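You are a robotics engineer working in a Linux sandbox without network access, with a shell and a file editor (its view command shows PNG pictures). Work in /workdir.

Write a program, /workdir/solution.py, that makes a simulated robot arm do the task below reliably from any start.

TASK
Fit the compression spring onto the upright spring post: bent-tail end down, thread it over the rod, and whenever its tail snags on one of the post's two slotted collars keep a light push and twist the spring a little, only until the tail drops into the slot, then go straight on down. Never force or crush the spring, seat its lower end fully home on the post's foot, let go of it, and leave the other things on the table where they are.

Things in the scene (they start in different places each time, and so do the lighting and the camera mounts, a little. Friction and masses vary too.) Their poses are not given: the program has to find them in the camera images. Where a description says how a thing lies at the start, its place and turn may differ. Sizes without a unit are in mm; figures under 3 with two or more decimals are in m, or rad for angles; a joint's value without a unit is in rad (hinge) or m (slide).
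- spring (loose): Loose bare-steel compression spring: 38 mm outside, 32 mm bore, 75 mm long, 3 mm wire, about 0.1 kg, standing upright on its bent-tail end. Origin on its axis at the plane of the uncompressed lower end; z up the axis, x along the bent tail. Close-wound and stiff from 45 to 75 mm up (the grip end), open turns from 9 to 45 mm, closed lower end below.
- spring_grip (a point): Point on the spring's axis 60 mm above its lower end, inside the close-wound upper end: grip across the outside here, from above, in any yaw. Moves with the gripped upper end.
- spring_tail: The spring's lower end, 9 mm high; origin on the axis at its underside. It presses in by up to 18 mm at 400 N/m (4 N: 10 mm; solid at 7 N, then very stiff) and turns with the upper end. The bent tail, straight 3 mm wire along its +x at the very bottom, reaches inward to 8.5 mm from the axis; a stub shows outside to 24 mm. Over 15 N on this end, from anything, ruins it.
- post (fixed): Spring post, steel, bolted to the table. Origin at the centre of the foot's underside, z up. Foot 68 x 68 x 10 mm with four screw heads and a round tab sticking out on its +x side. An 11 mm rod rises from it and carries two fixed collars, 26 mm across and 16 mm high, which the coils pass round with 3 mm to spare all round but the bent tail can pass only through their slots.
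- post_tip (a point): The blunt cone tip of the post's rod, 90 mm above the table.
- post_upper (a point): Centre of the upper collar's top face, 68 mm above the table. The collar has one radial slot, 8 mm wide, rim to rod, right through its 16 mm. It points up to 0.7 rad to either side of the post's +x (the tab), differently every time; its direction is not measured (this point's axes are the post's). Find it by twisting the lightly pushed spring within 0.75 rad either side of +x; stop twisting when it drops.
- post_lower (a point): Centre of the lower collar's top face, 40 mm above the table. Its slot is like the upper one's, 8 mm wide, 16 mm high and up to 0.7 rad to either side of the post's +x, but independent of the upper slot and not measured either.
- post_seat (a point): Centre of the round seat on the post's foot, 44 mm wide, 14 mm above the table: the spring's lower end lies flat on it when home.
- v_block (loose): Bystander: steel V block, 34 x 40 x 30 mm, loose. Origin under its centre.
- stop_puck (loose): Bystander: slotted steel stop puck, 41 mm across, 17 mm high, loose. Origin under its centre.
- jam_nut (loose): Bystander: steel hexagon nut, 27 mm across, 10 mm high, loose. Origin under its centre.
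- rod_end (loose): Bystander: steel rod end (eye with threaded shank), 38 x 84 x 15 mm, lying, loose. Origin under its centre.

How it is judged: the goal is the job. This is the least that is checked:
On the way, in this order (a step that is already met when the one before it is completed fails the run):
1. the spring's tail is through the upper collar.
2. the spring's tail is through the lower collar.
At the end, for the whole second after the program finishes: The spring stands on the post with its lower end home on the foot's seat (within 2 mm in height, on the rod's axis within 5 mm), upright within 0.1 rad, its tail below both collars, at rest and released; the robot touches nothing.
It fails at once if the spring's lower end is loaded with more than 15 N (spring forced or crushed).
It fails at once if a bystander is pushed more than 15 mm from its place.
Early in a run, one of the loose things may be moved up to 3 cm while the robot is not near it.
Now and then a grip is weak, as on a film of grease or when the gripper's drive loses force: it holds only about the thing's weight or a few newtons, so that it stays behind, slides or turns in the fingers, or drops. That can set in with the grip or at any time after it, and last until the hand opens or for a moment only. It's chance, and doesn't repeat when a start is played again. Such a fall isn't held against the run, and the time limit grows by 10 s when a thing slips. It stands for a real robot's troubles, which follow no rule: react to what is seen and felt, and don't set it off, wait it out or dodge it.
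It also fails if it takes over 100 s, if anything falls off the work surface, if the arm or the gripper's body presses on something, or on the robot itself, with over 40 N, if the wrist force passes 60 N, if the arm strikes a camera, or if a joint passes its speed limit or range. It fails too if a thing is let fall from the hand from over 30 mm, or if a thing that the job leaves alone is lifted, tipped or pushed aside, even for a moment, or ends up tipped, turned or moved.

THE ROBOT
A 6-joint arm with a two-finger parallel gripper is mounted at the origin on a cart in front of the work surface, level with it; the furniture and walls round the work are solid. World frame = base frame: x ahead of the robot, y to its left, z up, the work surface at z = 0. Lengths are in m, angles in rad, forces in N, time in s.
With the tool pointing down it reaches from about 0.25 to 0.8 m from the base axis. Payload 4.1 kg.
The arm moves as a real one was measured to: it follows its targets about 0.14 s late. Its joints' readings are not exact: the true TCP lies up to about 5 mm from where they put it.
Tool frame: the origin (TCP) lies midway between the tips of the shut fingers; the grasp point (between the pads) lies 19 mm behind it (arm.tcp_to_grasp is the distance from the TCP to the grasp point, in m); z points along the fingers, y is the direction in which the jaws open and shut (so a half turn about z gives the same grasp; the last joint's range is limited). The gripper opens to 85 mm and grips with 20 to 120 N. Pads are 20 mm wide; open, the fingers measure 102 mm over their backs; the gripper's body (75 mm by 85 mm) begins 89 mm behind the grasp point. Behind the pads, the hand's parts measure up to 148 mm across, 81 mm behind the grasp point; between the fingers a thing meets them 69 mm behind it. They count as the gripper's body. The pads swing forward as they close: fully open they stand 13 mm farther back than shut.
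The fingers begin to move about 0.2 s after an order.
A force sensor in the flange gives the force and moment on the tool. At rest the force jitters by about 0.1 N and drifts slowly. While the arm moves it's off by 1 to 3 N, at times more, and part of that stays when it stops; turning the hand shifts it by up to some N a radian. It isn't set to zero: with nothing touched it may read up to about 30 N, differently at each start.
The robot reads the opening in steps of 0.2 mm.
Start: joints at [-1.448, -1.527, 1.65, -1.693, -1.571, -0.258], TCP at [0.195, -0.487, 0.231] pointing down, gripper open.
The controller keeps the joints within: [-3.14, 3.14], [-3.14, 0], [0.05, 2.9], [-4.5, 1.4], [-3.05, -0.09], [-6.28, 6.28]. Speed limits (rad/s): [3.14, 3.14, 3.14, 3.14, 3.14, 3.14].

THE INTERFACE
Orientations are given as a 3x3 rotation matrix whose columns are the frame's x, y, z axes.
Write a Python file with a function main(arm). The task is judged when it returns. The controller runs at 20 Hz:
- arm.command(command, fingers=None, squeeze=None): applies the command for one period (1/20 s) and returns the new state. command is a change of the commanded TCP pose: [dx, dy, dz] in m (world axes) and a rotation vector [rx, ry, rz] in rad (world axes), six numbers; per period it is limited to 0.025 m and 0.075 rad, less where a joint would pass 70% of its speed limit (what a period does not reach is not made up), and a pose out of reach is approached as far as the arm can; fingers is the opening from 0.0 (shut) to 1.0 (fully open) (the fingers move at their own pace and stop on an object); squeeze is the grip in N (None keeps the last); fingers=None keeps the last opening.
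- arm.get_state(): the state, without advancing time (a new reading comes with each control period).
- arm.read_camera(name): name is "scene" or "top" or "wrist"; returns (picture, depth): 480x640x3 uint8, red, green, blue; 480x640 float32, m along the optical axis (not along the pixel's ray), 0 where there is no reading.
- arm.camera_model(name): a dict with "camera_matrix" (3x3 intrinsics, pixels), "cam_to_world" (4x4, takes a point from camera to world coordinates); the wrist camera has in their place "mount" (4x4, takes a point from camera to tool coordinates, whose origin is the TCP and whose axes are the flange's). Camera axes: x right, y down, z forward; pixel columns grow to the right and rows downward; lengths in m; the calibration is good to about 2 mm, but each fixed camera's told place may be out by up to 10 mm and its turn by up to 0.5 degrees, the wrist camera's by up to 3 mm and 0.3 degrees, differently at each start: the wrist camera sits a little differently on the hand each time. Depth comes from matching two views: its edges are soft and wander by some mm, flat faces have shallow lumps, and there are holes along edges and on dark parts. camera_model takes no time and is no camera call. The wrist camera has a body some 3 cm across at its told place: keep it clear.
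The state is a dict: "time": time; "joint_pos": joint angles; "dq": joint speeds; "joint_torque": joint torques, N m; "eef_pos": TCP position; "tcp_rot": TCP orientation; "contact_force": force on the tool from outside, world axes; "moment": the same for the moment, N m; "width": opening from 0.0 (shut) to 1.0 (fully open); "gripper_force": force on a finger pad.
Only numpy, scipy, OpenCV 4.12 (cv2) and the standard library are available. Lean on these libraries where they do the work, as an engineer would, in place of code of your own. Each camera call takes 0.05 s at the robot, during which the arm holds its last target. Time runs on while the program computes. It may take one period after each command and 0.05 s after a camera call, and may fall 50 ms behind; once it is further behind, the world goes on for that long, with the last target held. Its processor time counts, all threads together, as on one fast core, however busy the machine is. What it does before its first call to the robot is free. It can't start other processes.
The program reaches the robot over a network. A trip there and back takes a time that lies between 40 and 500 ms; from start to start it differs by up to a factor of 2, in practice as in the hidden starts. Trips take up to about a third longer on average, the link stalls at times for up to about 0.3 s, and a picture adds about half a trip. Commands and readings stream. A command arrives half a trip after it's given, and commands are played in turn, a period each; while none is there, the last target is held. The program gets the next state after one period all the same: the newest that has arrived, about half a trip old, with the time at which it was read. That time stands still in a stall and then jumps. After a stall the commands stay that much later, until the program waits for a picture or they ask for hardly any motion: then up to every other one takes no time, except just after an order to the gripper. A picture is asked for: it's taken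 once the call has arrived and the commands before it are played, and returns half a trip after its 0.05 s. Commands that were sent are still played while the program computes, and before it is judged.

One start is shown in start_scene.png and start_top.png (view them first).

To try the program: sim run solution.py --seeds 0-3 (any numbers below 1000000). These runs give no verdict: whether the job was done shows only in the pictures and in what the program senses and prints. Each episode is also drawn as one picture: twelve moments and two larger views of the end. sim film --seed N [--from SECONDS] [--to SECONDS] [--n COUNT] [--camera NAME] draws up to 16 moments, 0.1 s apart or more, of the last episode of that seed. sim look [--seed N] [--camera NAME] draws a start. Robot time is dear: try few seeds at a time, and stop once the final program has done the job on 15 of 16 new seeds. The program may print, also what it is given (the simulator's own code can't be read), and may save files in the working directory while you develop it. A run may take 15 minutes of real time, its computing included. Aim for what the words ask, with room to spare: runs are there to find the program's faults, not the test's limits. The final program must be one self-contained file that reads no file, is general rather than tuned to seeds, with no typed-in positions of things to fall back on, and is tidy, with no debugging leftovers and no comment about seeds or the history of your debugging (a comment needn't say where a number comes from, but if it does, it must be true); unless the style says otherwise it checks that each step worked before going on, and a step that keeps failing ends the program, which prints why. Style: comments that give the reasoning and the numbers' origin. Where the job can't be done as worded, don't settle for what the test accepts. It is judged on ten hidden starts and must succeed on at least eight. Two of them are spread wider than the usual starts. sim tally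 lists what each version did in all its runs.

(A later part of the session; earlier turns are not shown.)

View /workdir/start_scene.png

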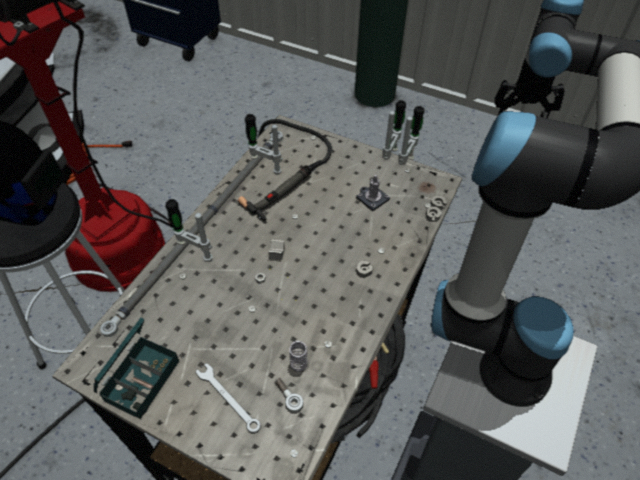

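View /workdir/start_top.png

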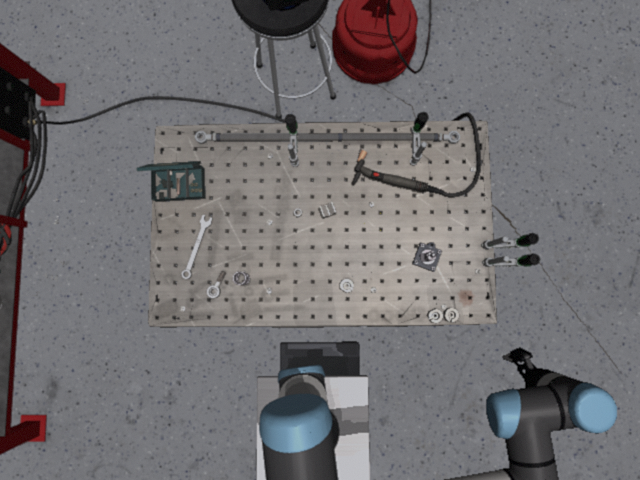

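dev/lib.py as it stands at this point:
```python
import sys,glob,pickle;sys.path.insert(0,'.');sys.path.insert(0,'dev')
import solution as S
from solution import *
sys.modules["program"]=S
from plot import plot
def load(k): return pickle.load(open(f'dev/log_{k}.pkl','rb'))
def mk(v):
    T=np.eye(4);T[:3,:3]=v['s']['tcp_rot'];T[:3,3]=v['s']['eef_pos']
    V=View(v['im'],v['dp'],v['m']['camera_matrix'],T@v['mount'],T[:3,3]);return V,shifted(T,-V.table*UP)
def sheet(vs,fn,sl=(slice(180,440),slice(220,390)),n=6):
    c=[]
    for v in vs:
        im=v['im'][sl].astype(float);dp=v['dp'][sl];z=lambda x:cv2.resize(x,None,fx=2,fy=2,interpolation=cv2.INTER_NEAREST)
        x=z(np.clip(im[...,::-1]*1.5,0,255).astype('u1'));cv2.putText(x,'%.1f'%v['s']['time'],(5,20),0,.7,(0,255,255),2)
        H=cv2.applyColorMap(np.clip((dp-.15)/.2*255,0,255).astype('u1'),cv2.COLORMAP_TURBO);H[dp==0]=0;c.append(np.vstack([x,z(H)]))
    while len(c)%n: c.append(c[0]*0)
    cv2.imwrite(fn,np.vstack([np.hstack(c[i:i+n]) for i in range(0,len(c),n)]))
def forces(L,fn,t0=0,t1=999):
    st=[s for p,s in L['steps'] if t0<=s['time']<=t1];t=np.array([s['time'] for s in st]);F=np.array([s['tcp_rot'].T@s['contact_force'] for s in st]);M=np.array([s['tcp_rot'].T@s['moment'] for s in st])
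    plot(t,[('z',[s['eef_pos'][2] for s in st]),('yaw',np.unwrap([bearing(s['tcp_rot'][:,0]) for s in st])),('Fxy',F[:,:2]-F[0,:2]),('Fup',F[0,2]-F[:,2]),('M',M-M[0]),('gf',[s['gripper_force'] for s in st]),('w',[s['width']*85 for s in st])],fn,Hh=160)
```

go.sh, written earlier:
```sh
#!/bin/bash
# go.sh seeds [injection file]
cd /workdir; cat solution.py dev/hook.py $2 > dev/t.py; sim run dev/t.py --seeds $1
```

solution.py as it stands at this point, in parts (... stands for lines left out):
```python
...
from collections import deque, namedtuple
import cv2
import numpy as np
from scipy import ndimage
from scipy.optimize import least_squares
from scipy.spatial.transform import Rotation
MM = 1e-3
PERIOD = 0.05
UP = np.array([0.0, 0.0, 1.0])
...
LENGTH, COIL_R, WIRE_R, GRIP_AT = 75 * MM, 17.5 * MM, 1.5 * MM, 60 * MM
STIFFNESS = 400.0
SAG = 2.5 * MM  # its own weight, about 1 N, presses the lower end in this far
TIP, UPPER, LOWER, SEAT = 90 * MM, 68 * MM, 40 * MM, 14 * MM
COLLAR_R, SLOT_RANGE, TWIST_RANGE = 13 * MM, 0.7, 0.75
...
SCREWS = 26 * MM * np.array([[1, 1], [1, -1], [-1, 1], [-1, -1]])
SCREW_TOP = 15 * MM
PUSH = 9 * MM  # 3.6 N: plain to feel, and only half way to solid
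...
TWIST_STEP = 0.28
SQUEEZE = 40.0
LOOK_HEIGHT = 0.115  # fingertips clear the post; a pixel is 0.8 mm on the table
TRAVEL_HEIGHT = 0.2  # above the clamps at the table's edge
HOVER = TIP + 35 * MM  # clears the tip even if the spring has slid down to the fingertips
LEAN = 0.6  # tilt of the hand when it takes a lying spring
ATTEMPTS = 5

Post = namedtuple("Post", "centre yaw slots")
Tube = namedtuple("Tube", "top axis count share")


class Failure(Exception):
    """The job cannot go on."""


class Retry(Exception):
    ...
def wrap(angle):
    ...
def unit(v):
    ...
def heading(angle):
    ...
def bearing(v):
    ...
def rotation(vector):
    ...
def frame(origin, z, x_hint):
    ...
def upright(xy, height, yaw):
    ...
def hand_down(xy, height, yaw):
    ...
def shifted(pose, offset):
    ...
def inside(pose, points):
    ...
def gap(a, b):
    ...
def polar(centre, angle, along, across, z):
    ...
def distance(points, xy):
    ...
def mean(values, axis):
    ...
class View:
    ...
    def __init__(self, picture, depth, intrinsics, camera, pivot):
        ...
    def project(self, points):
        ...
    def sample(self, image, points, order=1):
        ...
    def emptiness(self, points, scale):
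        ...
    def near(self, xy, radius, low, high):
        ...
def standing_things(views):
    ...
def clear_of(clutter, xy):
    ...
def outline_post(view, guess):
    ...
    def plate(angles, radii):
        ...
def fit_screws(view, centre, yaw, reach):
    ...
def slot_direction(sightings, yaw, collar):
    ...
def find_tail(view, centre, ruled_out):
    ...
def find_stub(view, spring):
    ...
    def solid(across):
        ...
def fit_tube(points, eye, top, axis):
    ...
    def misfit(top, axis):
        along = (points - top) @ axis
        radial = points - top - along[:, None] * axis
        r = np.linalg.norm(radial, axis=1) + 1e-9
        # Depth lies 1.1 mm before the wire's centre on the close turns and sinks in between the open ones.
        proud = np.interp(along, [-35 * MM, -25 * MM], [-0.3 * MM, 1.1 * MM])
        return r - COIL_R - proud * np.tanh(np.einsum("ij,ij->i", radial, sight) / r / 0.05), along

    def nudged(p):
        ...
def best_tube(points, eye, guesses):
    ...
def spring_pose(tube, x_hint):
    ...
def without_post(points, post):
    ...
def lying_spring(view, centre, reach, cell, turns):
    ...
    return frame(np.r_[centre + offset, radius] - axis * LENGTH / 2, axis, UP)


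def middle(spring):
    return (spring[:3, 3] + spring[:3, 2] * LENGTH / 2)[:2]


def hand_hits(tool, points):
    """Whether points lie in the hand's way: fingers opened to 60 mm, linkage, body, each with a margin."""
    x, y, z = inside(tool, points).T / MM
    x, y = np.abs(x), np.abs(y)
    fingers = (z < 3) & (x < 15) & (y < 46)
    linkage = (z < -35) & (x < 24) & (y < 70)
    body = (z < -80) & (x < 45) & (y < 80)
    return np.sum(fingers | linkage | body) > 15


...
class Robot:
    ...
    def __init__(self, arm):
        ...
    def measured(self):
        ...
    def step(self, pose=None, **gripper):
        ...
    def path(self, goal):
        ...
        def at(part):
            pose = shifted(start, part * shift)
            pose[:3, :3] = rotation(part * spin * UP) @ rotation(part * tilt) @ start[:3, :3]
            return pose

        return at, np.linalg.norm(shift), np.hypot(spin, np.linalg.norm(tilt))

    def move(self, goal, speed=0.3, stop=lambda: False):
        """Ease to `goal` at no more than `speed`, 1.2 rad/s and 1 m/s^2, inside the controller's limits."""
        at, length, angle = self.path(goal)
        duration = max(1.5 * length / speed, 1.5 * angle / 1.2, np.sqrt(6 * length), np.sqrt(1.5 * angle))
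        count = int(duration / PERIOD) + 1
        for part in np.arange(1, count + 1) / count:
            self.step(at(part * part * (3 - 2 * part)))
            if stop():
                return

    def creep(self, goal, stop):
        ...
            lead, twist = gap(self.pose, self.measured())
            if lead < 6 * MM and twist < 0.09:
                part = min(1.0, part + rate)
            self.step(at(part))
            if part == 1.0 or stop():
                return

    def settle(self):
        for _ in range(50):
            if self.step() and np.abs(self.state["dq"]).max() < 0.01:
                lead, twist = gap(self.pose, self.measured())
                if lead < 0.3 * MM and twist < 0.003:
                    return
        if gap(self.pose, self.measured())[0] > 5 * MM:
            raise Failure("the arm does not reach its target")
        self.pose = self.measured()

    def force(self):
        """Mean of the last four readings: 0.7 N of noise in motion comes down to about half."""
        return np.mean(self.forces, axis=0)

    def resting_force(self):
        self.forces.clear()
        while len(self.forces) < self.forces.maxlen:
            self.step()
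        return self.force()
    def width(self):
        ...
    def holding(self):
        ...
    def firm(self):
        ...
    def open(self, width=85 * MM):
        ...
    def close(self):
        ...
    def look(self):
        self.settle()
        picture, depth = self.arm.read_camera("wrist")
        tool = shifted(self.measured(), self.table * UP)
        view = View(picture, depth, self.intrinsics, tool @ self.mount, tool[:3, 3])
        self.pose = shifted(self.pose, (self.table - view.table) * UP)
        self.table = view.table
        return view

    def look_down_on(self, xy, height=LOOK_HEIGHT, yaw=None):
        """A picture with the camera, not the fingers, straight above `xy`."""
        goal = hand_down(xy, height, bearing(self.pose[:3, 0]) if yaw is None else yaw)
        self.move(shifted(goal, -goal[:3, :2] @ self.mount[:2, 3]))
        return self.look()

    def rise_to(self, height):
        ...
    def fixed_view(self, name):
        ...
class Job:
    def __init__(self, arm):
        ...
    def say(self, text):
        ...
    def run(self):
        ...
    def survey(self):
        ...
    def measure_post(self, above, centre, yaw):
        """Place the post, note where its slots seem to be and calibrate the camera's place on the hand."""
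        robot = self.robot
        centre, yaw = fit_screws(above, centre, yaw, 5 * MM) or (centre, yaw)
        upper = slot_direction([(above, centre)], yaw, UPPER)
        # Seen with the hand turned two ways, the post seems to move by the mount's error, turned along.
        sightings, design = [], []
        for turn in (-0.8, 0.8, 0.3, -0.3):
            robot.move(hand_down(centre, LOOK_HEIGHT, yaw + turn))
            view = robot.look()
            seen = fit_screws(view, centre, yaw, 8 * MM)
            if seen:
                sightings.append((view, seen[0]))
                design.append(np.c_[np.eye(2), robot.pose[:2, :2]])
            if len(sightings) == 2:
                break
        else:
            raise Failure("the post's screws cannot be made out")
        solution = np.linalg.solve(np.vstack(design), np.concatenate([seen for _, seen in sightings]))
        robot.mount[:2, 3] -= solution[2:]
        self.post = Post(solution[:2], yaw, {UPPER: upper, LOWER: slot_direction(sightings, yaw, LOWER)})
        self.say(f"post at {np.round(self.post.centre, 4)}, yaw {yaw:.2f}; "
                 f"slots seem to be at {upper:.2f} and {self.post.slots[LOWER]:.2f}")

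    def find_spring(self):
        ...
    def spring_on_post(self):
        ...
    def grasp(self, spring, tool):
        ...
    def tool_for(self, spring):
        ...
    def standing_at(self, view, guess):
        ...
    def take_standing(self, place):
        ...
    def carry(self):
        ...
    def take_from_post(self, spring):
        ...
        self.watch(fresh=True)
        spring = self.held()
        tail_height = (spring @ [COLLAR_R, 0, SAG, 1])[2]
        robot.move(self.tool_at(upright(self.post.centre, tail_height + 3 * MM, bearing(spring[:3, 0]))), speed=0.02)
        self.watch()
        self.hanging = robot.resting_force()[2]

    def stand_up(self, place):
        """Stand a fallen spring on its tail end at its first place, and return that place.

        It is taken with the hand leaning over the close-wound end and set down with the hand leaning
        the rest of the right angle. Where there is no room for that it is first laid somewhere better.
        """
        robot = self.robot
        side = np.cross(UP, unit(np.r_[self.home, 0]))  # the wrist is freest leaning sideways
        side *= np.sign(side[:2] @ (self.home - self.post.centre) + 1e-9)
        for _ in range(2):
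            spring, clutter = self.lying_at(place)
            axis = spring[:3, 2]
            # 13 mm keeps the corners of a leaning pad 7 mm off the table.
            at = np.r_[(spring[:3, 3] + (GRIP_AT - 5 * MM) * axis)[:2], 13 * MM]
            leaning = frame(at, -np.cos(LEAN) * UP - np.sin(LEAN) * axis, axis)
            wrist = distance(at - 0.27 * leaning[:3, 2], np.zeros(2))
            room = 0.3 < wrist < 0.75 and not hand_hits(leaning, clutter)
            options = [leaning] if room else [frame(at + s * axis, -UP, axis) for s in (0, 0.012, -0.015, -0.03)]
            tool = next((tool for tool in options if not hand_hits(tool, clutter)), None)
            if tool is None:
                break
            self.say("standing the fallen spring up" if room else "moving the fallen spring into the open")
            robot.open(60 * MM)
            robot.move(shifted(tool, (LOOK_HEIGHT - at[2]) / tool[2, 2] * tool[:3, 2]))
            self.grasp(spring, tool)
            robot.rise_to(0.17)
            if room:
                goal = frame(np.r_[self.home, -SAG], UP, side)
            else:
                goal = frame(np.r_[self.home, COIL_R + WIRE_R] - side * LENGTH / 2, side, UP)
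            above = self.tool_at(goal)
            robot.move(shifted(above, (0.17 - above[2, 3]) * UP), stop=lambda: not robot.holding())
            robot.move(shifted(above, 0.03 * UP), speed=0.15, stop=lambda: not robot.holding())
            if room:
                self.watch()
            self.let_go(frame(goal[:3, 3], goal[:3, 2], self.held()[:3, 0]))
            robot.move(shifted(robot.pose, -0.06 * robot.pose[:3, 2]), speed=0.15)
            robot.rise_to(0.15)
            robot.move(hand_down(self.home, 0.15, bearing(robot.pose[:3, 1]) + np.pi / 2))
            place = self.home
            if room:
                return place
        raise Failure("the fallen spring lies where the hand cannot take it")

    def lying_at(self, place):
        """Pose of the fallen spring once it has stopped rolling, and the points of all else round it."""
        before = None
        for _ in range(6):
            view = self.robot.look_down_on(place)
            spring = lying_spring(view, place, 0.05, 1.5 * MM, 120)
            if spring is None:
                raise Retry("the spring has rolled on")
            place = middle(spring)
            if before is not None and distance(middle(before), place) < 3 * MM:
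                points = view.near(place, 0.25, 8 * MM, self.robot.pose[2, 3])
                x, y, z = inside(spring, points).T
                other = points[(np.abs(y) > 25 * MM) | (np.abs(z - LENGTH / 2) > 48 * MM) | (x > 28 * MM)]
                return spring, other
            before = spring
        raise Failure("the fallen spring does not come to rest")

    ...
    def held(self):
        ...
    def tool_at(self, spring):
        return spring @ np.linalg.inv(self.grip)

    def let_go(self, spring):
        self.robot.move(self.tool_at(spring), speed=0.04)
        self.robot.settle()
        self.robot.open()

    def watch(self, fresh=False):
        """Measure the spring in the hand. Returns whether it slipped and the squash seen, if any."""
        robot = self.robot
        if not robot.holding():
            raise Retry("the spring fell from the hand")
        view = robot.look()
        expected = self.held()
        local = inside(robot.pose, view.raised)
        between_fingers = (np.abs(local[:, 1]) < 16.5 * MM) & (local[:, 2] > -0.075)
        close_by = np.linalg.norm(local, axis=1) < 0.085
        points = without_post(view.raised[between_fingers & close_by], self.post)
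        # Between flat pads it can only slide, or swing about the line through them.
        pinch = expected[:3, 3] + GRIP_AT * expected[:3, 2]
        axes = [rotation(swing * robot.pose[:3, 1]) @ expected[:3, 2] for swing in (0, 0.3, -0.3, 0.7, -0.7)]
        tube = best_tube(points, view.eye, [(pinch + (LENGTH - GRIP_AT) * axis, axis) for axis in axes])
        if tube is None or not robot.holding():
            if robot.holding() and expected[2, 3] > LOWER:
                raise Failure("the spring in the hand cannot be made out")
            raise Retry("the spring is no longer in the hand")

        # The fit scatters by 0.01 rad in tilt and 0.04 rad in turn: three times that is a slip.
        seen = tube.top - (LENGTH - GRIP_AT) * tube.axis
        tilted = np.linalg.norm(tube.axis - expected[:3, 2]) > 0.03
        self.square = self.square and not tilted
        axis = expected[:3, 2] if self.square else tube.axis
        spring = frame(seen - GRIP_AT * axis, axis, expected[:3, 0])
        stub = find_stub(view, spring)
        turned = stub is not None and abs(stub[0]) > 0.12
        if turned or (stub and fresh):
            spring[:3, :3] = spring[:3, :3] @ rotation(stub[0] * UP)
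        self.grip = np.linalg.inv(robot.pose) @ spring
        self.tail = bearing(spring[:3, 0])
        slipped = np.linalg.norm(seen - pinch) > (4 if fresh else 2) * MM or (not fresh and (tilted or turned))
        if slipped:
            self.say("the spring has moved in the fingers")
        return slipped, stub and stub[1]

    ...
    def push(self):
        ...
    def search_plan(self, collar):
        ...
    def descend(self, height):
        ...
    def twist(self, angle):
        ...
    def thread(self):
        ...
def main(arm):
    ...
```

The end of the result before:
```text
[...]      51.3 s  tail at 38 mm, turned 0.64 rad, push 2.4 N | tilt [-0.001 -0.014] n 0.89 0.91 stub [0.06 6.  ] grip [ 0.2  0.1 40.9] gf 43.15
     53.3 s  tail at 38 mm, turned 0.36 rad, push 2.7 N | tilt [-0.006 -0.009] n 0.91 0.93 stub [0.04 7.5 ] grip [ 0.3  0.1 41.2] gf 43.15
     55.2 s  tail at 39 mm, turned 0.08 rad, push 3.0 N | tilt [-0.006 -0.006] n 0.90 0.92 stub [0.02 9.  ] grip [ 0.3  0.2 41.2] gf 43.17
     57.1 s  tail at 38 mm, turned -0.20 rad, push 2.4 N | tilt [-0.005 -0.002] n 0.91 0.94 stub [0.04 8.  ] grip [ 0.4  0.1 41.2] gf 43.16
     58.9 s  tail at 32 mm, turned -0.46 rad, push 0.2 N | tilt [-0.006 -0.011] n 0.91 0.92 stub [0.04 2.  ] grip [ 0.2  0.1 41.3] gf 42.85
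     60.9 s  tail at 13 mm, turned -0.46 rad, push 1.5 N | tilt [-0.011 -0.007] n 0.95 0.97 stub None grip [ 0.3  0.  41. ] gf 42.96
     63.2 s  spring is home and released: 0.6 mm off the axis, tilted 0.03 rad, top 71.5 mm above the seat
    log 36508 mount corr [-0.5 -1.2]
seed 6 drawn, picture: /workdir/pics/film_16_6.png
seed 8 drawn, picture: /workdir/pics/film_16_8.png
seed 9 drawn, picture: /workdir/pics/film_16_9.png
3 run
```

```bash
cd /workdir; cat > dev/v16.py <<'E'
from lib import *
L=load(sys.argv[1]);st=[(p,s) for p,s in L['steps'] if s['time']>float(sys.argv[2])];t=np.array([s['time'] for p,s in st])
F=np.array([s['tcp_rot'].T@s['contact_force'] for p,s in st])
plot(t,[('p',[s['eef_pos'] for p,s in st]),('q123',[s['joint_pos'][:3] for p,s in st]),('q456',[s['joint_pos'][3:] for p,s in st]),('roterr',np.clip([Rotation.from_matrix(p[:3,:3]@s['tcp_rot'].T).as_rotvec() for p,s in st],-.03,.03)),('xyerr',np.clip([p[:2,3]-s['eef_pos'][:2] for p,s in st],-.003,.003)),('F',F),('gf',[s['gripper_force'] for p,s in st]),('zaxis',[s['tcp_rot'][:2,2] for p,s in st])],'dev/o.png',Hh=160)
E
python3 dev/v16.py 37096 18; sim film --seed 6 --from 24 --to 66 --n 16
```

View /workdir/dev/o.png

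```text
picture: /workdir/pics/part_0_6.png
```

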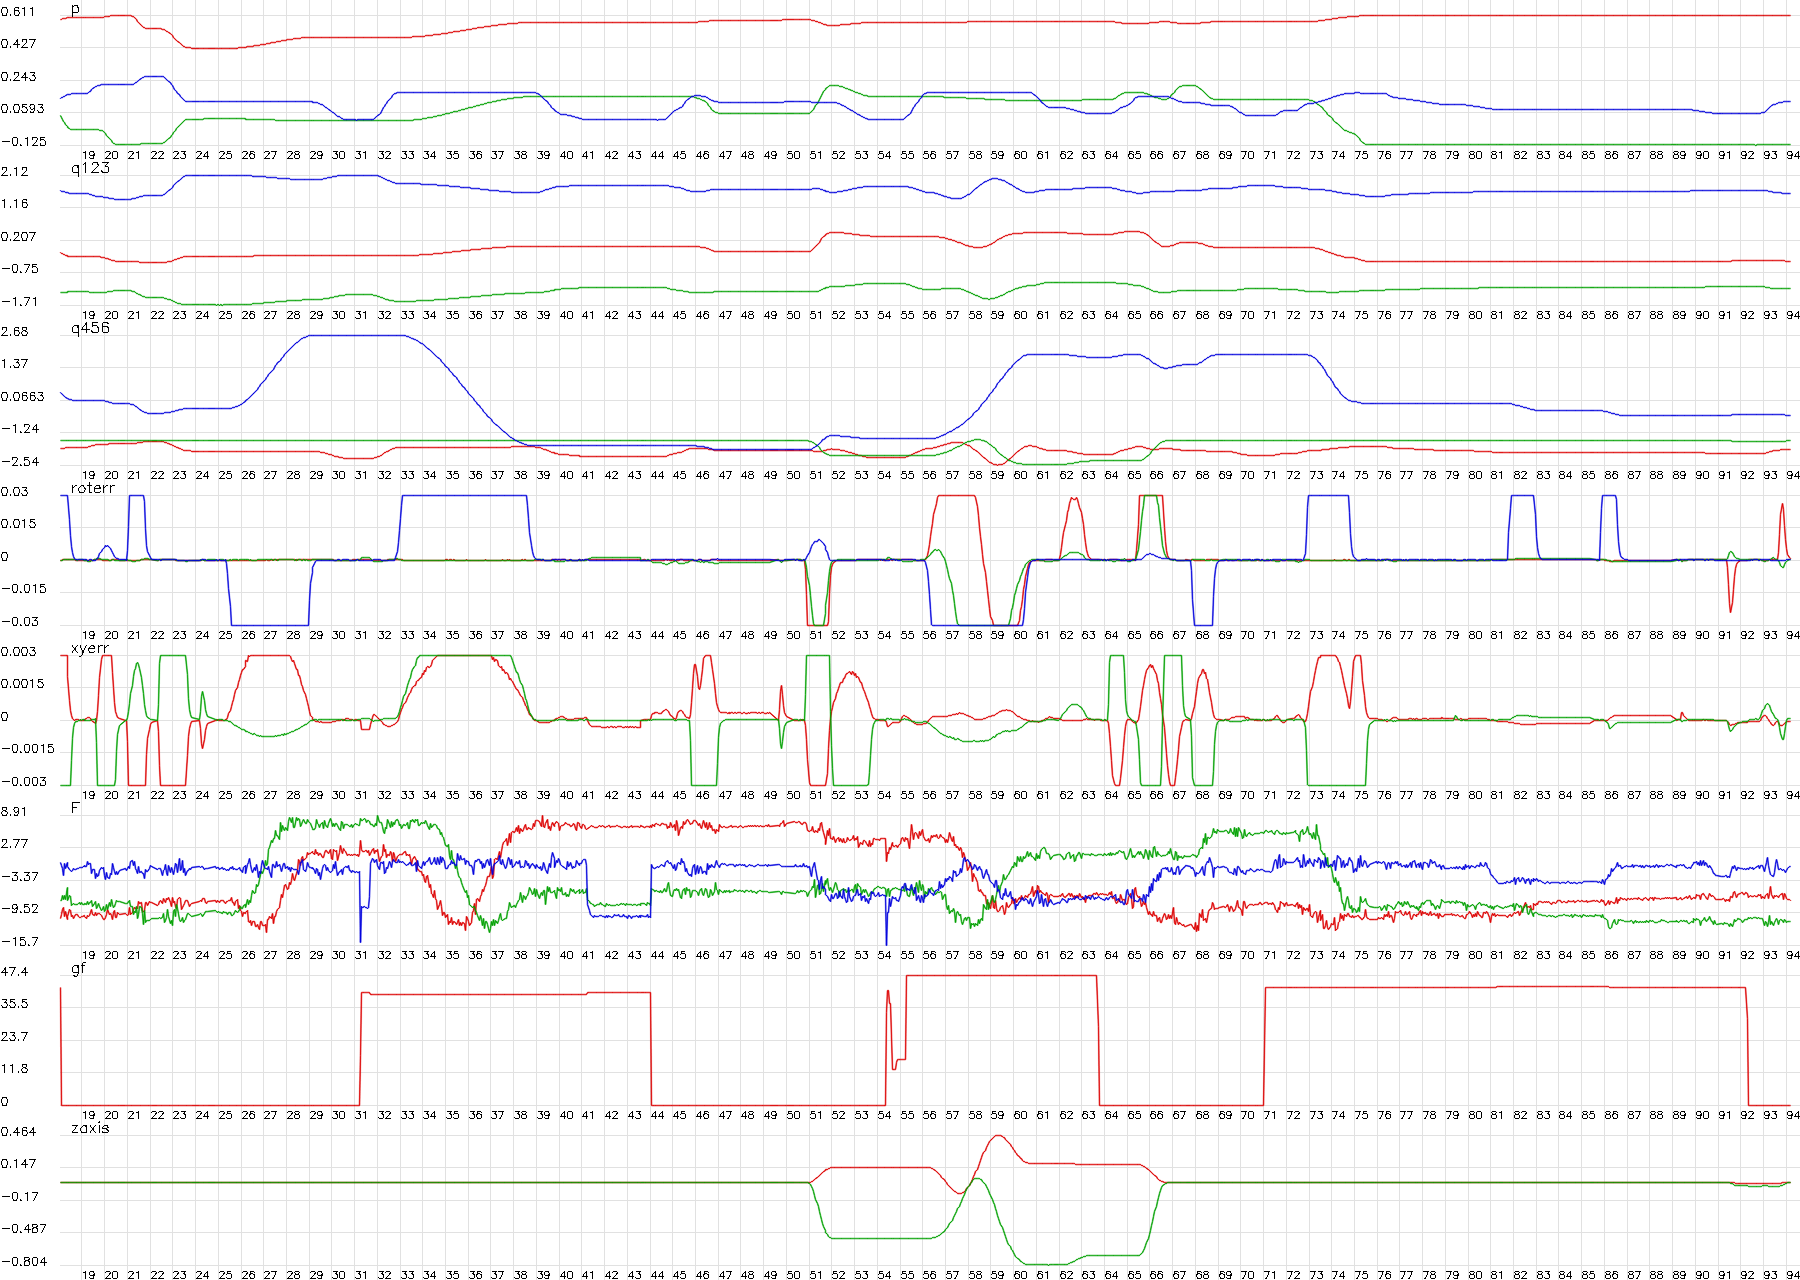

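```bash
cd /workdir; cat > dev/v17.py <<'E'
from lib import *
for f in sorted(glob.glob('dev/log_*.pkl')):
    L=pickle.load(open(f,'rb'));vs=L['views'];o=[];lv=[]
    for i,v in enumerate(vs[:-1]):
        if v['n']=='wrist' and .3<v['s']['width']<.5 and v['s']['tcp_rot'][2,2]<-.995:
            V,T=mk(v);sp=T@vs[i+1]['grip'];post=Post(*v['post'])
            local=inside(T,V.raised);pts=without_post(V.raised[(abs(local[:,1])<.0165)&(local[:,2]>-.075)&(np.linalg.norm(local,axis=1)<.085)],post)
            t=best_tube(pts,V.eye,[(sp[:3,3]+LENGTH*sp[:3,2],sp[:3,2])])
            Rl=V.rot@np.linalg.inv(v['mount'][:3,:3])
            if t: o.append('%3.0f:%3.0f,%3.0f'%(sp[2,3]*1e3,*(t.axis@Rl[:,:2]*1e3)));lv.append(Rl[2,:2]*1e3)
    print(f[8:13],'tool tilt',np.mean(lv,0).round() if lv else '',' '.join(o))
L=load(37096);v=[v for v in L['views'] if 23<v['s']['time']<25][-1];V,T=mk(v);sp=lying_spring(V,V.eye[:2],.05,1.5*MM,120);print(sp)
E
python3 dev/v17.py
```

View /workdir/pics/part_0_6.png

```text
36373 tool tilt [-1. -5.]  26:  9, -8  26:  9,  3  26:  6, -5 124: 12,  2  59:  3, -3  31: -1, -4   9: -7,-12
36495 tool tilt [-7.  0.]  26:  2, -3  26:-12, -4 124: -7, 13  59: -9,  5  32:-13,  7  31:-15,  9  10:-19,  7
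36508 tool tilt [-4. -3.]  26:  7, -3  26:  7, -0  26:  2, 10  26: -5,  3 124:  3, -2  59: -6,  5  32:-14,  1  32:-16, -2  31:-13, -3  31:-15, -3  31:-11,  5   9:-18,  5
37096 tool tilt [-5.  1.]  26: -1, 19  26:  3, 23 124:  6, 19  59:  1, 16  32:  0, 16  31: -8, 20  31: -1, 18  10:-15, 29
38658 tool tilt [-6. -1.]  26:  5, -2 124:  8, -6  42:  3, -0  32:-10, -4  32:-20,  5  31: -8,  3  10:-11, -1
38928 tool tilt [-6. -1.]  26: -2,  8 124:  3,  4  59: -1, -2  32:-11, -8  31:-34,  1  10:-43, -0
39083 tool tilt [-3. -0.]  26:  9, -6 125: 10,  6  60: 10, 10  31: -3, -2  31:  7,  5   9: -6,  4
39144 tool tilt [-15.   4.]  26: -6, 10 125: -3, -1  59: -0, -0  32:-15, 10  33:-45,  6  34:-86,  9  42:-21, 14  32:-36, 11  31:-35,  9  10:-45,  0
[[ 0.         -0.20791169 -0.9781476   0.53930085]
 [ 0.          0.9781476  -0.20791169  0.02297557]
 [ 1.          0.          0.          0.019     ]
 [ 0.          0.          0.          1.        ]]
```

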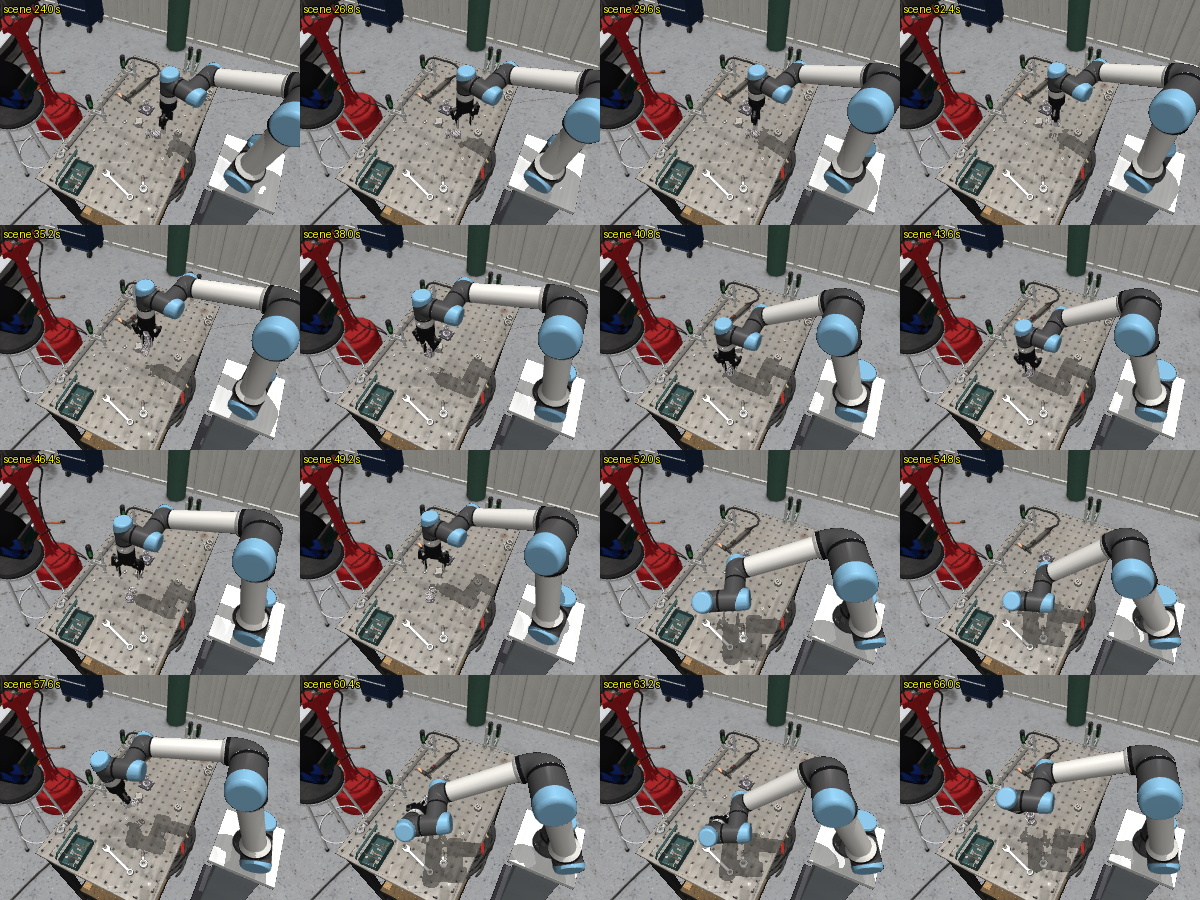

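```bash
cd /workdir; python3 - <<'E'
s=open('solution.py').read()
def rep(a,b):
    global s
    assert s.count(a)==1,a
    s=s.replace(a,b)
def between(a,b,new):
    global s
    i=s.index(a);j=s.index(b,i);s=s[:i]+new+s[j:]
between('    def move(self','    def creep','''    def move(self, goal, speed=0.25, stop=lambda: False):
        """Go to `goal`, ramping up and down at 0.8 m/s^2 and 4 rad/s^2, unless `stop()`."""
        at, length, angle = self.path(goal)
        inertia = max(length / 0.8, angle / 4)
        # The controller passes 1.5 rad/s of the tool and 2.2 rad/s of a joint, and the last joint
        # must also undo the turn of the base.
        cruise = max(length / speed, angle / 1.4, (angle + length / 0.33) / 2, np.sqrt(inertia), PERIOD)
        pace = np.convolve(*(np.ones(int(time / PERIOD) + 1) for time in (cruise, inertia / cruise)))
        for part in np.cumsum(pace) / pace.sum():
            self.step(at(part))
            if stop():
                return

''')
between('    def settle(self','    def force(self','''    def settle(self):
        """Wait for rest at the target, less the few tenths of a millimetre that the arm gives under a push."""
        goal = self.pose
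        for _ in range(3):
            for _ in range(40):
                if self.step() and np.abs(self.state["dq"]).max() < 0.01:
                    lead, twist = gap(self.pose, self.measured())
                    if lead < 1 * MM and twist < 0.006:
                        return
            self.pose = self.measured()  # the controller has cut a step short
            self.move(goal, speed=0.05)
        raise Failure("the arm does not reach its target")

''')
rep('''        picture, depth = self.arm.read_camera("wrist")
''','''        picture, depth = self.arm.read_camera("wrist")
        self.state = self.arm.get_state()
''')
rep("[-0.3 * MM, 1.1 * MM]","[0.0, 1.1 * MM]")
between('    def stand_up','    def lying_at','''    def stand_up(self, place):
        """Stand a fallen spring on its tail end at its first place, and return that place.

        It is taken with the hand leaning over the close-wound end and set down with the hand leaning
        the rest of the right angle. Where there is no room for that it is first laid in the open.
        """
        robot = self.robot
        lost = lambda: not robot.holding()
        for _ in range(2):
            spring, clutter = self.lying_at(place)
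            axis = spring[:3, 2]
            # 13 mm keeps the corners of a leaning pad 7 mm off the table.
            spots = [np.r_[(spring[:3, 3] + along * MM * axis)[:2], 13 * MM] for along in (55, 63, 48)]
            leaning = [frame(spot, -np.cos(LEAN) * UP - np.sin(LEAN) * axis, axis) for spot in spots]
            plumb = [frame(spot, -UP, axis * np.copysign(1, axis @ robot.pose[:3, 0])) for spot in spots]
            tool = next((tool for tool in leaning + plumb if hand_fits(tool, clutter)), None)
            if tool is None:
                break
            erect = tool[2, 2] > -0.99
            self.say("standing the fallen spring up" if erect else "moving the fallen spring into the open")
            robot.open(60 * MM)
            robot.move(shifted(tool, (LOOK_HEIGHT - tool[2, 3]) / tool[2, 2] * tool[:3, 2]))
            self.grasp(spring, tool)
            robot.rise_to(0.16)  # the spring's far end then clears the post

            side = np.cross(UP, unit(np.r_[self.home, 0]))  # the wrist is freest leaning sideways
            if erect:
                goals = [frame(np.r_[self.home, -SAG], UP, way) for way in (side, -side)]
            else:
                goals = [frame(np.r_[self.home, COIL_R + WIRE_R + MM] - way * LENGTH / 2, way, UP) for way in (side, -side)]
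            obstacles = np.vstack([self.tall, polar(self.post.centre, np.arange(40), COLLAR_R, 0, TIP)])
            goal = min(goals, key=lambda g: (not hand_fits(self.tool_at(g), obstacles), robot.path(self.tool_at(g))[2]))
            over = self.tool_at(goal)
            robot.move(shifted(over, (0.16 - over[2, 3]) * UP), stop=lost)
            robot.move(shifted(over, 0.025 * UP), speed=0.15, stop=lost)
            if erect or lost():
                self.watch()
            self.let_go(frame(goal[:3, 3], goal[:3, 2], self.held()[:3, 0]))
            robot.move(shifted(robot.pose, -0.06 * robot.pose[:3, 2]), speed=0.15)
            robot.rise_to(LOOK_HEIGHT)
            place = self.home
            if erect:
                return place
        raise Failure("the fallen spring lies where the hand cannot take it")

''')
between('def hand_hits','# ------','''def hand_fits(tool, points):
    """Whether the wrist is within easy reach and the hand, opened to 60 mm, clears the points."""
    x, y, z = inside(tool, points).T / MM
    x, y = np.abs(x), np.abs(y)
    fingers = (z < 3) & (x < 15) & (y < 46)
    linkage = (z < -35) & (x < 24) & (y < 70)
    body = (z < -80) & (x < 45) & (y < 80)
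    wrist = distance(tool[:3, 3] - 0.27 * tool[:3, 2], np.zeros(2))
    return 0.28 < wrist < 0.76 and np.sum(fingers | linkage | body) < 15


''')
rep("hand_down(xy, height, bearing(self.pose[:3, 0]) if yaw is None else yaw)","hand_down(xy, height, bearing(self.pose[:3, 1]) + np.pi / 2 if yaw is None else yaw)")
between('    def watch(','        # The fit scatters','''    def watch(self, fresh=False):
        """Measure the spring in the hand. Returns whether it slipped and the squash seen, if any."""
        robot = self.robot
        for _ in range(3):
            view = robot.look()
            if not robot.holding():
                raise Retry("the spring fell from the hand")
            expected, jaws = self.held(), robot.pose[:3, 1]
            local = inside(robot.pose, view.raised)
            between_fingers = (np.abs(local[:, 1]) < 16.5 * MM) & (local[:, 2] > -0.075)
            close_by = np.linalg.norm(local, axis=1) < 0.085
            points = without_post(view.raised[between_fingers & close_by], self.post)
            # Between flat pads it can only slide, turn, or swing about the line through them.
            pinch = expected[:3, 3] + GRIP_AT * expected[:3, 2]
            axes = [rotation(swing * jaws) @ expected[:3, 2] for swing in (0, 0.3, -0.3, 0.7, -0.7)]
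            tube = best_tube(points, view.eye, [(pinch + (LENGTH - GRIP_AT) * axis, axis) for axis in axes])
            if tube:
                break
        else:
            raise Failure("the spring in the hand cannot be made out")

''')
rep('''        tilted = np.linalg.norm(tube.axis - expected[:3, 2]) > 0.03
''','''        axis = unit(tube.axis - jaws * (tube.axis @ jaws))
        tilted = np.linalg.norm(axis - expected[:3, 2]) > 0.03
''')
rep("        axis = expected[:3, 2] if self.square else tube.axis\n","        axis = expected[:3, 2] if self.square else axis\n")
rep('''        self.say(f"post at''','''        self.tail = yaw
        self.say(f"post at''')
rep('Tube = namedtuple("Tube", "top axis count share")','Tube = namedtuple("Tube", "top axis count share")')
open('solution.py','w').write(s)
E
cat > dev/v18.py <<'E'
from lib import *
for f in sorted(glob.glob('dev/log_*.pkl')):
    L=pickle.load(open(f,'rb'));V=[]
    for v in L['views'][:2]:
        m=v['m'];c=m['cam_to_world'];V.append(View(v['im'],v['dp'],m['camera_matrix'],c,c[:3,3]-c[:3,2]*c[2,3]/c[2,2]))
    P,tall=standing_things(V);pts=np.vstack([x.raised for x in V]);pts=pts[(pts[:,2]>.036)&(pts[:,2]<.1)]
    print(f[8:13],[(p.round(3).tolist(),int((distance(pts,p)<.04).sum()),round(float(np.percentile(pts[distance(pts,p)<.04][:,2],90)),3)) for p in P])
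E
python3 dev/v18.py
cat > dev/i_slots.py <<'E'
_mp=Job.measure_post
def _m(self,*a):
    _mp(self,*a);s=self.post.slots
    s[UPPER]=float(np.clip(s[UPPER]-np.sign(s[UPPER])*.5,-.7,.7));s[LOWER]=-s[LOWER];self.say('INJECT wrong slots %s'%s)
Job.measure_post=_m
E
dev/go.sh 10,11 dev/i_slots.py;  dev/go.sh 6 dev/i_carry.py
```

```text
36373 [([0.622, -0.092], 172, 0.067), ([0.539, 0.155], 214, 0.054)]
36495 [([0.549, -0.089], 169, 0.067), ([0.463, 0.076], 217, 0.056)]
36508 [([0.494, -0.195], 120, 0.068), ([0.483, 0.223], 252, 0.056)]
37096 [([0.615, -0.121], 172, 0.069), ([0.556, 0.136], 196, 0.058)]
38658 [([0.595, -0.247], 175, 0.069), ([0.477, 0.183], 244, 0.059)]
38928 [([0.534, -0.272], 183, 0.07), ([0.49, 0.076], 197, 0.054)]
39083 [([0.521, -0.189], 197, 0.071), ([0.557, 0.053], 225, 0.059)]
39144 [([0.555, -0.268], 176, 0.07), ([0.633, 0.155], 258, 0.055)]
seed 10: ran (39.88 s)
  peaks (forces smoothed over 0.04 s; joint_speed as a share of its limit): {'wrist_N': 3.85, 'joint_speed': 0.46}
  printed:
      7.1 s  post at [ 0.5396 -0.3201], yaw -0.29; slots seem to be at 0.48 and -0.30
      7.1 s  INJECT wrong slots {0.068: -0.019999999999998463, 0.04: 0.29999999999999916}
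     11.0 s  spring at [0.5582 0.2017], tail toward 2.58
     23.9 s  tail at 66 mm, turned -0.02 rad, push 2.1 N | tilt [ 0.009 -0.015] n 0.88 0.89 stub [0. 8.] grip [ 0.3  0.2 41.5] gf 43.26
     25.7 s  tail at 59 mm, turned 0.23 rad, push -1.1 N | tilt [ 0.019 -0.009] n 0.90 0.92 stub [0. 5.] grip [ 0.1  0.  41.8] gf 43.08
     28.2 s  tail at 40 mm, turned 0.23 rad, push 2.7 N | tilt [ 0.01  -0.012] n 0.89 0.91 stub [-0.04  9.  ] grip [ 0.3  0.2 41.1] gf 43.29
     30.1 s  tail at 39 mm, turned 0.51 rad, push 2.3 N | tilt [ 0.014 -0.014] n 0.89 0.90 stub [-0.02 10.  ] grip [ 0.3  0.2 41.3] gf 43.29
     32.0 s  tail at 38 mm, turned 0.23 rad, push 2.1 N | tilt [ 0.01  -0.019] n 0.90 0.92 stub [0. 8.] grip [ 0.4  0.2 41.3] gf 43.39
     33.7 s  tail at 33 mm, turned 0.05 rad, push 0.1 N | tilt [ 0.013 -0.017] n 0.89 0.91 stub [-0.04  4.  ] grip [ 0.3  0.5 41.2] gf 43.09
     35.8 s  tail at 14 mm, turned 0.05 rad, push 1.8 N | tilt [ 0.002 -0.009] n 0.95 0.97 stub None grip [ 0.2  0.1 41.2] gf 43.20
     38.5 s  spring is home and released: 1.1 mm off the axis, tilted 0.02 rad, top 70.8 mm above the seat
    log 37787 mount corr [1.1 1.9]
seed 11: ran (35.26 s)
  peaks (forces smoothed over 0.04 s; joint_speed as a share of its limit): {'wrist_N': 5.86, 'joint_speed': 0.5}
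  printed:
      7.2 s  post at [ 0.3747 -0.2736], yaw -0.38; slots seem to be at -0.54 and -0.04
      7.2 s  INJECT wrong slots {0.068: -0.03999999999999937, 0.04: 0.039999999999998925}
     11.0 s  spring at [0.4466 0.2059], tail toward -1.02
     23.5 s  tail at 66 mm, turned -0.04 rad, push 2.9 N | tilt [ 0.002 -0.012] n 0.87 0.89 stub [0.04 5.  ] grip [ 0.2  0.1 42. ] gf 43.28
     25.4 s  tail at 63 mm, turned -0.29 rad, push 0.4 N | tilt [ 0.005 -0.011] n 0.87 0.89 stub [0. 7.] grip [ 0.4  0.6 41.8] gf 43.15
     27.7 s  tail at 36 mm, turned -0.29 rad, push 0.4 N | tilt [ 0.006 -0.01 ] n 0.88 0.90 stub [0.04 2.  ] grip [ 0.1  0.1 41.8] gf 43.03
     29.0 s  tail at 33 mm, turned -0.29 rad, push 0.5 N | tilt [-0.002 -0.018] n 0.90 0.92 stub [0.04 3.  ] grip [ 0.2  0.2 41.8] gf 43.06
     31.2 s  tail at 14 mm, turned -0.29 rad, push 1.9 N | tilt [-0.004 -0.005] n 0.93 0.95 stub None grip [ 0.3  0.2 41.5] gf 43.09
     33.9 s  spring is home and released: 0.7 mm off the axis, tilted 0.01 rad, top 71.0 mm above the seat
    log 36369 mount corr [ 1.8 -1.1]
seed 10 drawn, picture: /workdir/pics/film_18_10.png
seed 11 drawn, picture: /workdir/pics/film_18_11.png
2 run
seed 6: ran (42.93 s, 0.54 s of it while the program computed)
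  peaks (forces smoothed over 0.04 s; joint_speed as a share of its limit): {'wrist_N': 10.79, 'joint_speed': 0.53}
  printed:
      7.7 s  post at [ 0.6109 -0.124 ], yaw -0.11; slots seem to be at -0.22 and 0.44
     10.2 s  spring at [0.5733 0.133 ], tail toward -0.80
     16.1 s  INJECT drop in carry
     17.3 s  the spring fell from the hand
     22.3 s  moving the fallen spring into the open
     33.4 s  moving the fallen spring into the open
     41.6 s  giving up: the fallen spring lies where the hand cannot take it
    log 37096 mount corr [ 0.  -0.8]
seed 6 drawn, picture: /workdir/pics/film_19_6.png
1 run
```

```bash
cd /workdir; cat > dev/v19.py <<'E'
from lib import *
L=load(37096);c=[]
for v in [v for v in L['views'] if 20.5<v['s']['time']]:
    V,T=mk(v);sp=lying_spring(V,V.eye[:2],.05,1.5*MM,120)
    if sp is None: continue
    pts=V.near(middle(sp),.25,8*MM,T[2,3]);x,y,z=inside(sp,pts).T;o=pts[(abs(y)>25*MM)|(abs(z-LENGTH/2)>48*MM)|(x>28*MM)]
    ax=sp[:3,2];tool=frame(np.r_[(sp[:3,3]+.055*ax)[:2],.013],-np.cos(LEAN)*UP-np.sin(LEAN)*ax,ax)
    x,y,z=inside(tool,o).T/MM;x,y=abs(x),abs(y);m=[(z<3)&(x<15)&(y<46),(z<-35)&(x<24)&(y<70),(z<-80)&(x<45)&(y<80)]
    print(round(v['s']['time'],1),middle(sp),ax,[k.sum() for k in m],o[m[0]|m[1]|m[2]][::50].round(3).tolist()[:5],T[:3,3]);c.append(v['im'][...,::-1])
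cv2.imwrite('dev/o1.png',np.hstack([c[0],c[-1]]))
forces(load(36369),'dev/o.png',19,32)
E
python3 dev/v19.py
```

View /workdir/dev/o.png

View /workdir/dev/o1.png

```text
21.4 [ 0.51716917 -0.02625972] [-0.98768834 -0.15643447  0.        ] [np.int64(24), np.int64(49), np.int64(86)] [[0.429, -0.074, 0.089], [0.411, 0.034, 0.091]] [ 0.43619496 -0.02079491  0.11523314]
22.1 [ 0.51693298 -0.02629101] [-0.98768834 -0.15643447  0.        ] [np.int64(21), np.int64(57), np.int64(103)] [[0.436, -0.069, 0.098], [0.427, -0.069, 0.097], [0.399, -0.075, 0.107]] [ 0.43896609 -0.01937378  0.11494027]
32.6 [0.57214818 0.13328073] [-0.20791169  0.9781476   0.        ] [np.int64(16), np.int64(83), np.int64(109)] [[0.503, 0.21, 0.076], [0.501, 0.207, 0.111], [0.607, 0.245, 0.114]] [0.56354108 0.21113    0.11477597]
33.3 [0.57081255 0.13347221] [-0.20791169  0.9781476   0.        ] [np.int64(25), np.int64(76), np.int64(102)] [[0.503, 0.215, 0.061], [0.612, 0.24, 0.089], [0.496, 0.243, 0.109]] [0.56223218 0.21130812 0.11501218]
```

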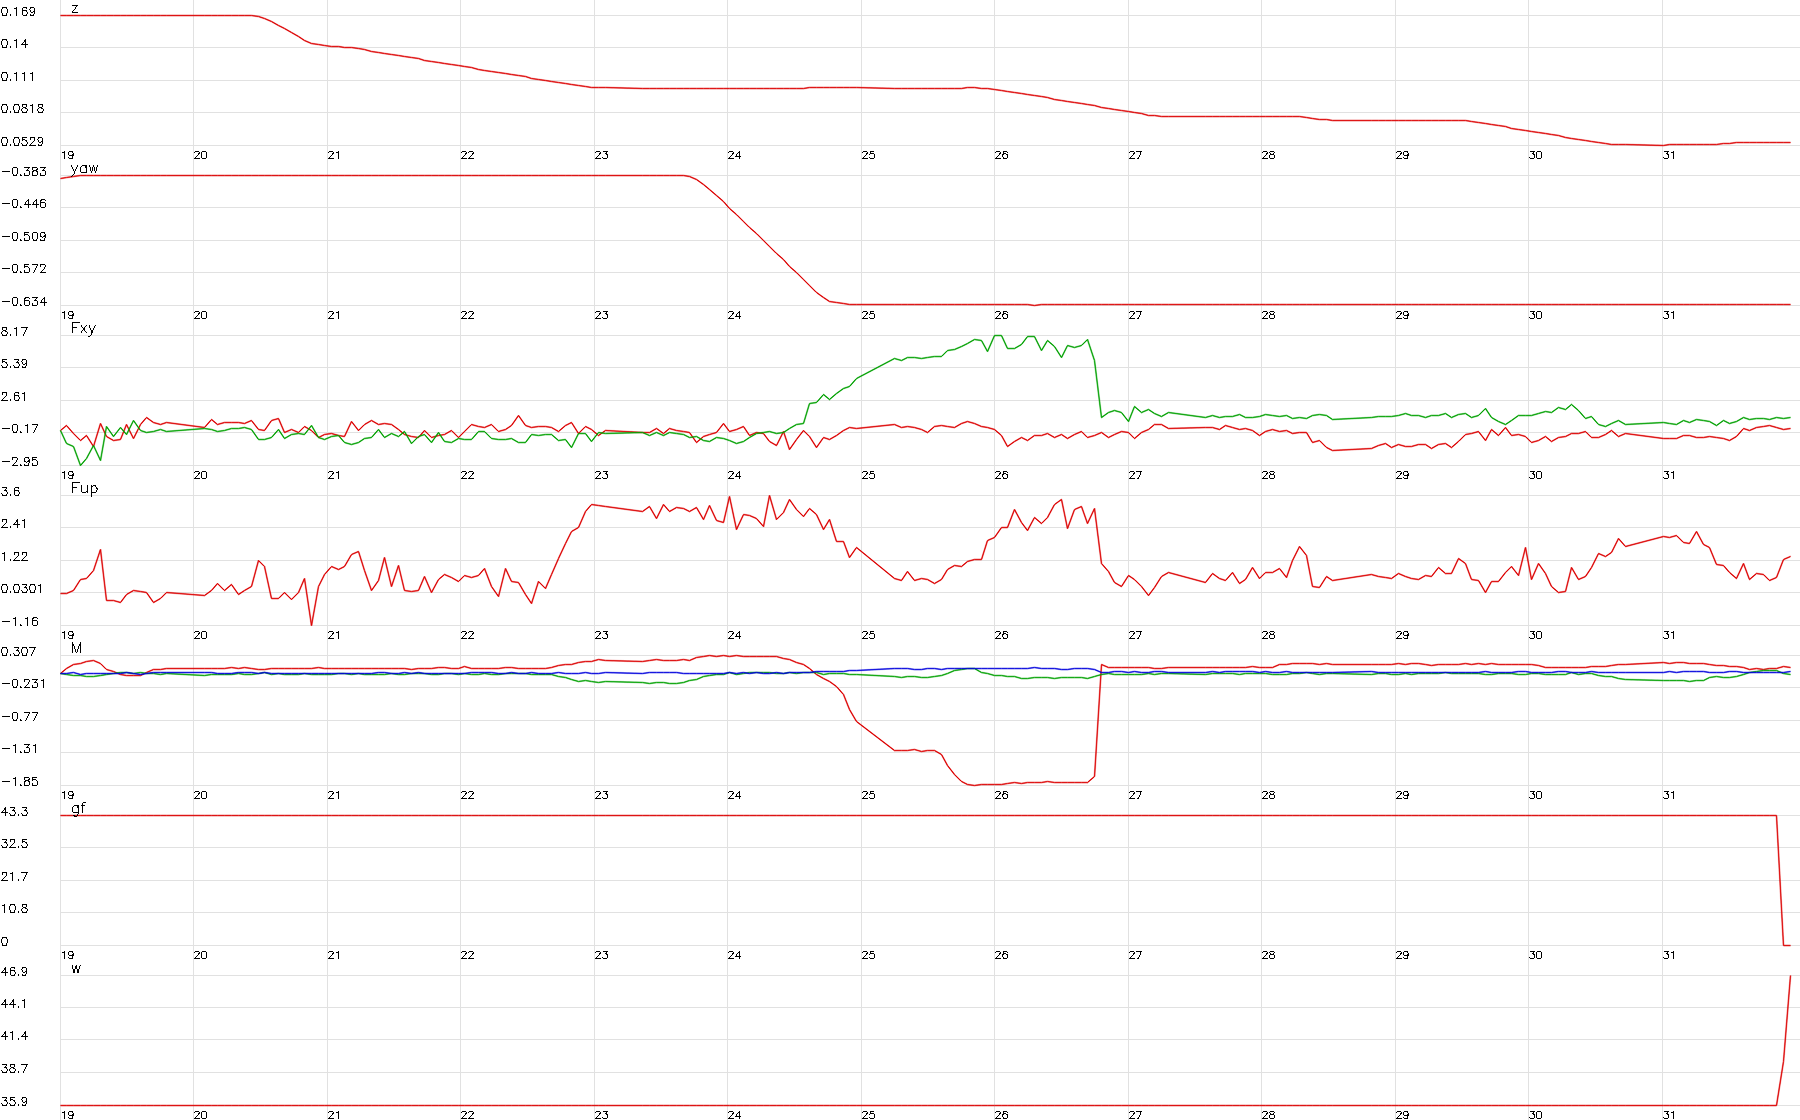

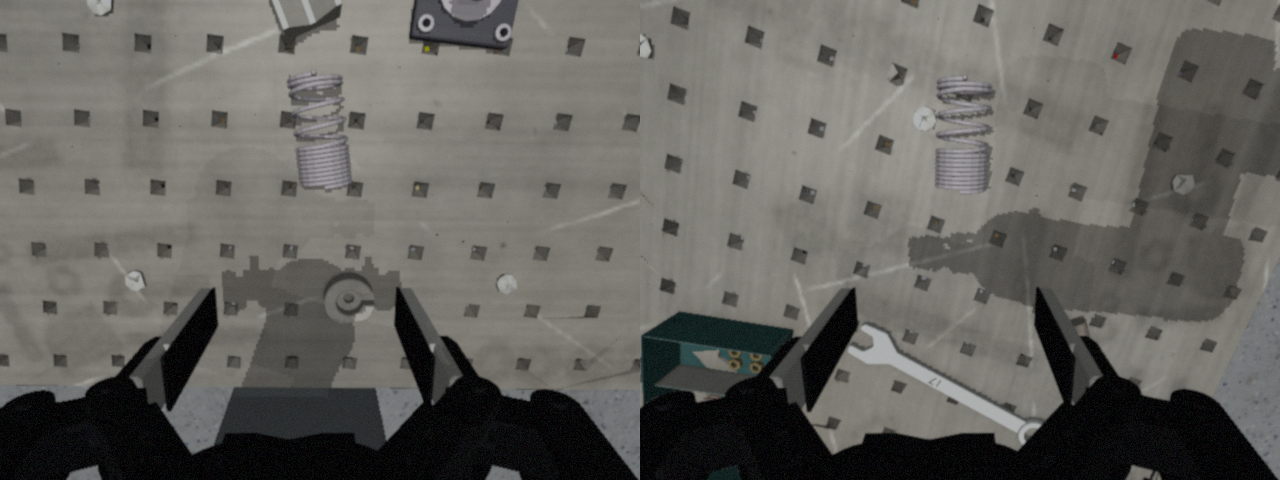

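```bash
cd /workdir; cat > dev/v20.py <<'E'
from lib import *
for f in sorted(glob.glob('dev/log_*.pkl')):
    L=pickle.load(open(f,'rb'));st=L['steps'];post=L['views'][-1]['post'][0]
    t=np.array([s['time'] for p,s in st]);Fz=np.array([s['contact_force'][2] for p,s in st]);Mx=np.array([(s['tcp_rot'].T@s['moment'])[0] for p,s in st]);gf=np.array([s['gripper_force'] for p,s in st])
    z=np.array([s['eef_pos'][2] for p,s in st]);on=np.array([distance(s['eef_pos'],post)<.004 and .4<s['width']<.5 and s['tcp_rot'][2,2]<-.999 for p,s in st]);mv=np.array([abs(s['dq']).max()>.012 for p,s in st])
    if not on.any() : continue
    i0=np.where(on&~mv)[0][0];zh=z[i0];base=z-zh+.125
    if base[i0:].min()>.03 or gf[i0]<40 or zh<.15: continue
    b1=Fz[i0:i0+30][(~mv[i0:i0+30])&(base[i0:i0+30]>.124)][-4:].mean()
    free=on&(np.arange(len(t))>i0)
    seg=lambda a,b:(Fz[free&(base>a)&(base<b)].mean()-b1).round(2)
    rest=[]
    for v in L['views']:
        i=np.searchsorted(t,v['s']['time'])
        if i>i0+10 and i+4<len(t) and on[i]: rest.append('%.0f:%.1f(%.2f|%.2f)'%(base[i]*1e3,Fz[i+1:i+5].mean()-b1,gf[i+2]-gf[i0],Mx[i+2]-Mx[i0+5]))
    print(f[8:13],'quick',seg(.097,.124),'creep',seg(.071,.094),'gap',seg(.042,.049),' '.join(rest))
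E
python3 dev/v20.py
```

```text
36369 quick 0.19 creep 0.36 gap 2.21 60:2.9(0.21|0.13) 60:0.5(0.10|-1.35) 35:0.4(-0.04|0.01) 32:0.5(-0.02|0.07) 10:1.9(0.01|0.09)
36373 quick 0.13 creep -0.19 gap 0.27 60:-0.3(-0.01|0.03) 32:0.1(-0.01|0.02) 10:1.5(0.08|0.08)
36495 quick 0.93 creep 0.61 gap 0.7 60:0.9(0.00|0.10) 32:3.3(0.32|0.25) 31:1.0(0.01|-0.09) 10:2.6(0.13|-0.18)
36508 quick -0.34 creep 0.04 gap -0.26 60:-0.4(0.00|-0.01) 32:2.4(0.28|0.22) 31:2.7(0.29|0.24) 31:3.0(0.31|0.28) 31:2.4(0.30|0.27) 31:0.2(-0.01|0.05) 9:1.5(0.09|0.17)
37787 quick -0.5 creep -0.57 gap -0.66 60:1.9(0.17|0.08) 60:-1.3(-0.01|0.12) 32:2.6(0.21|0.08) 32:2.2(0.20|-0.13) 32:2.0(0.31|0.20) 32:0.0(-0.00|-0.98) 9:1.7(0.12|0.09)
38658 quick 0.31 creep 0.94 gap -0.21 42:-0.3(0.03|0.02) 32:3.4(0.24|0.14) 32:3.6(0.28|0.12) 31:0.2(0.05|0.04) 9:1.5(0.18|0.04)
39083 quick -0.27 creep -0.15 gap -0.41 59:-0.2(-0.01|-0.00) 31:3.2(0.23|0.06) 31:0.5(-0.01|0.00) 9:1.4(0.14|0.09)
```

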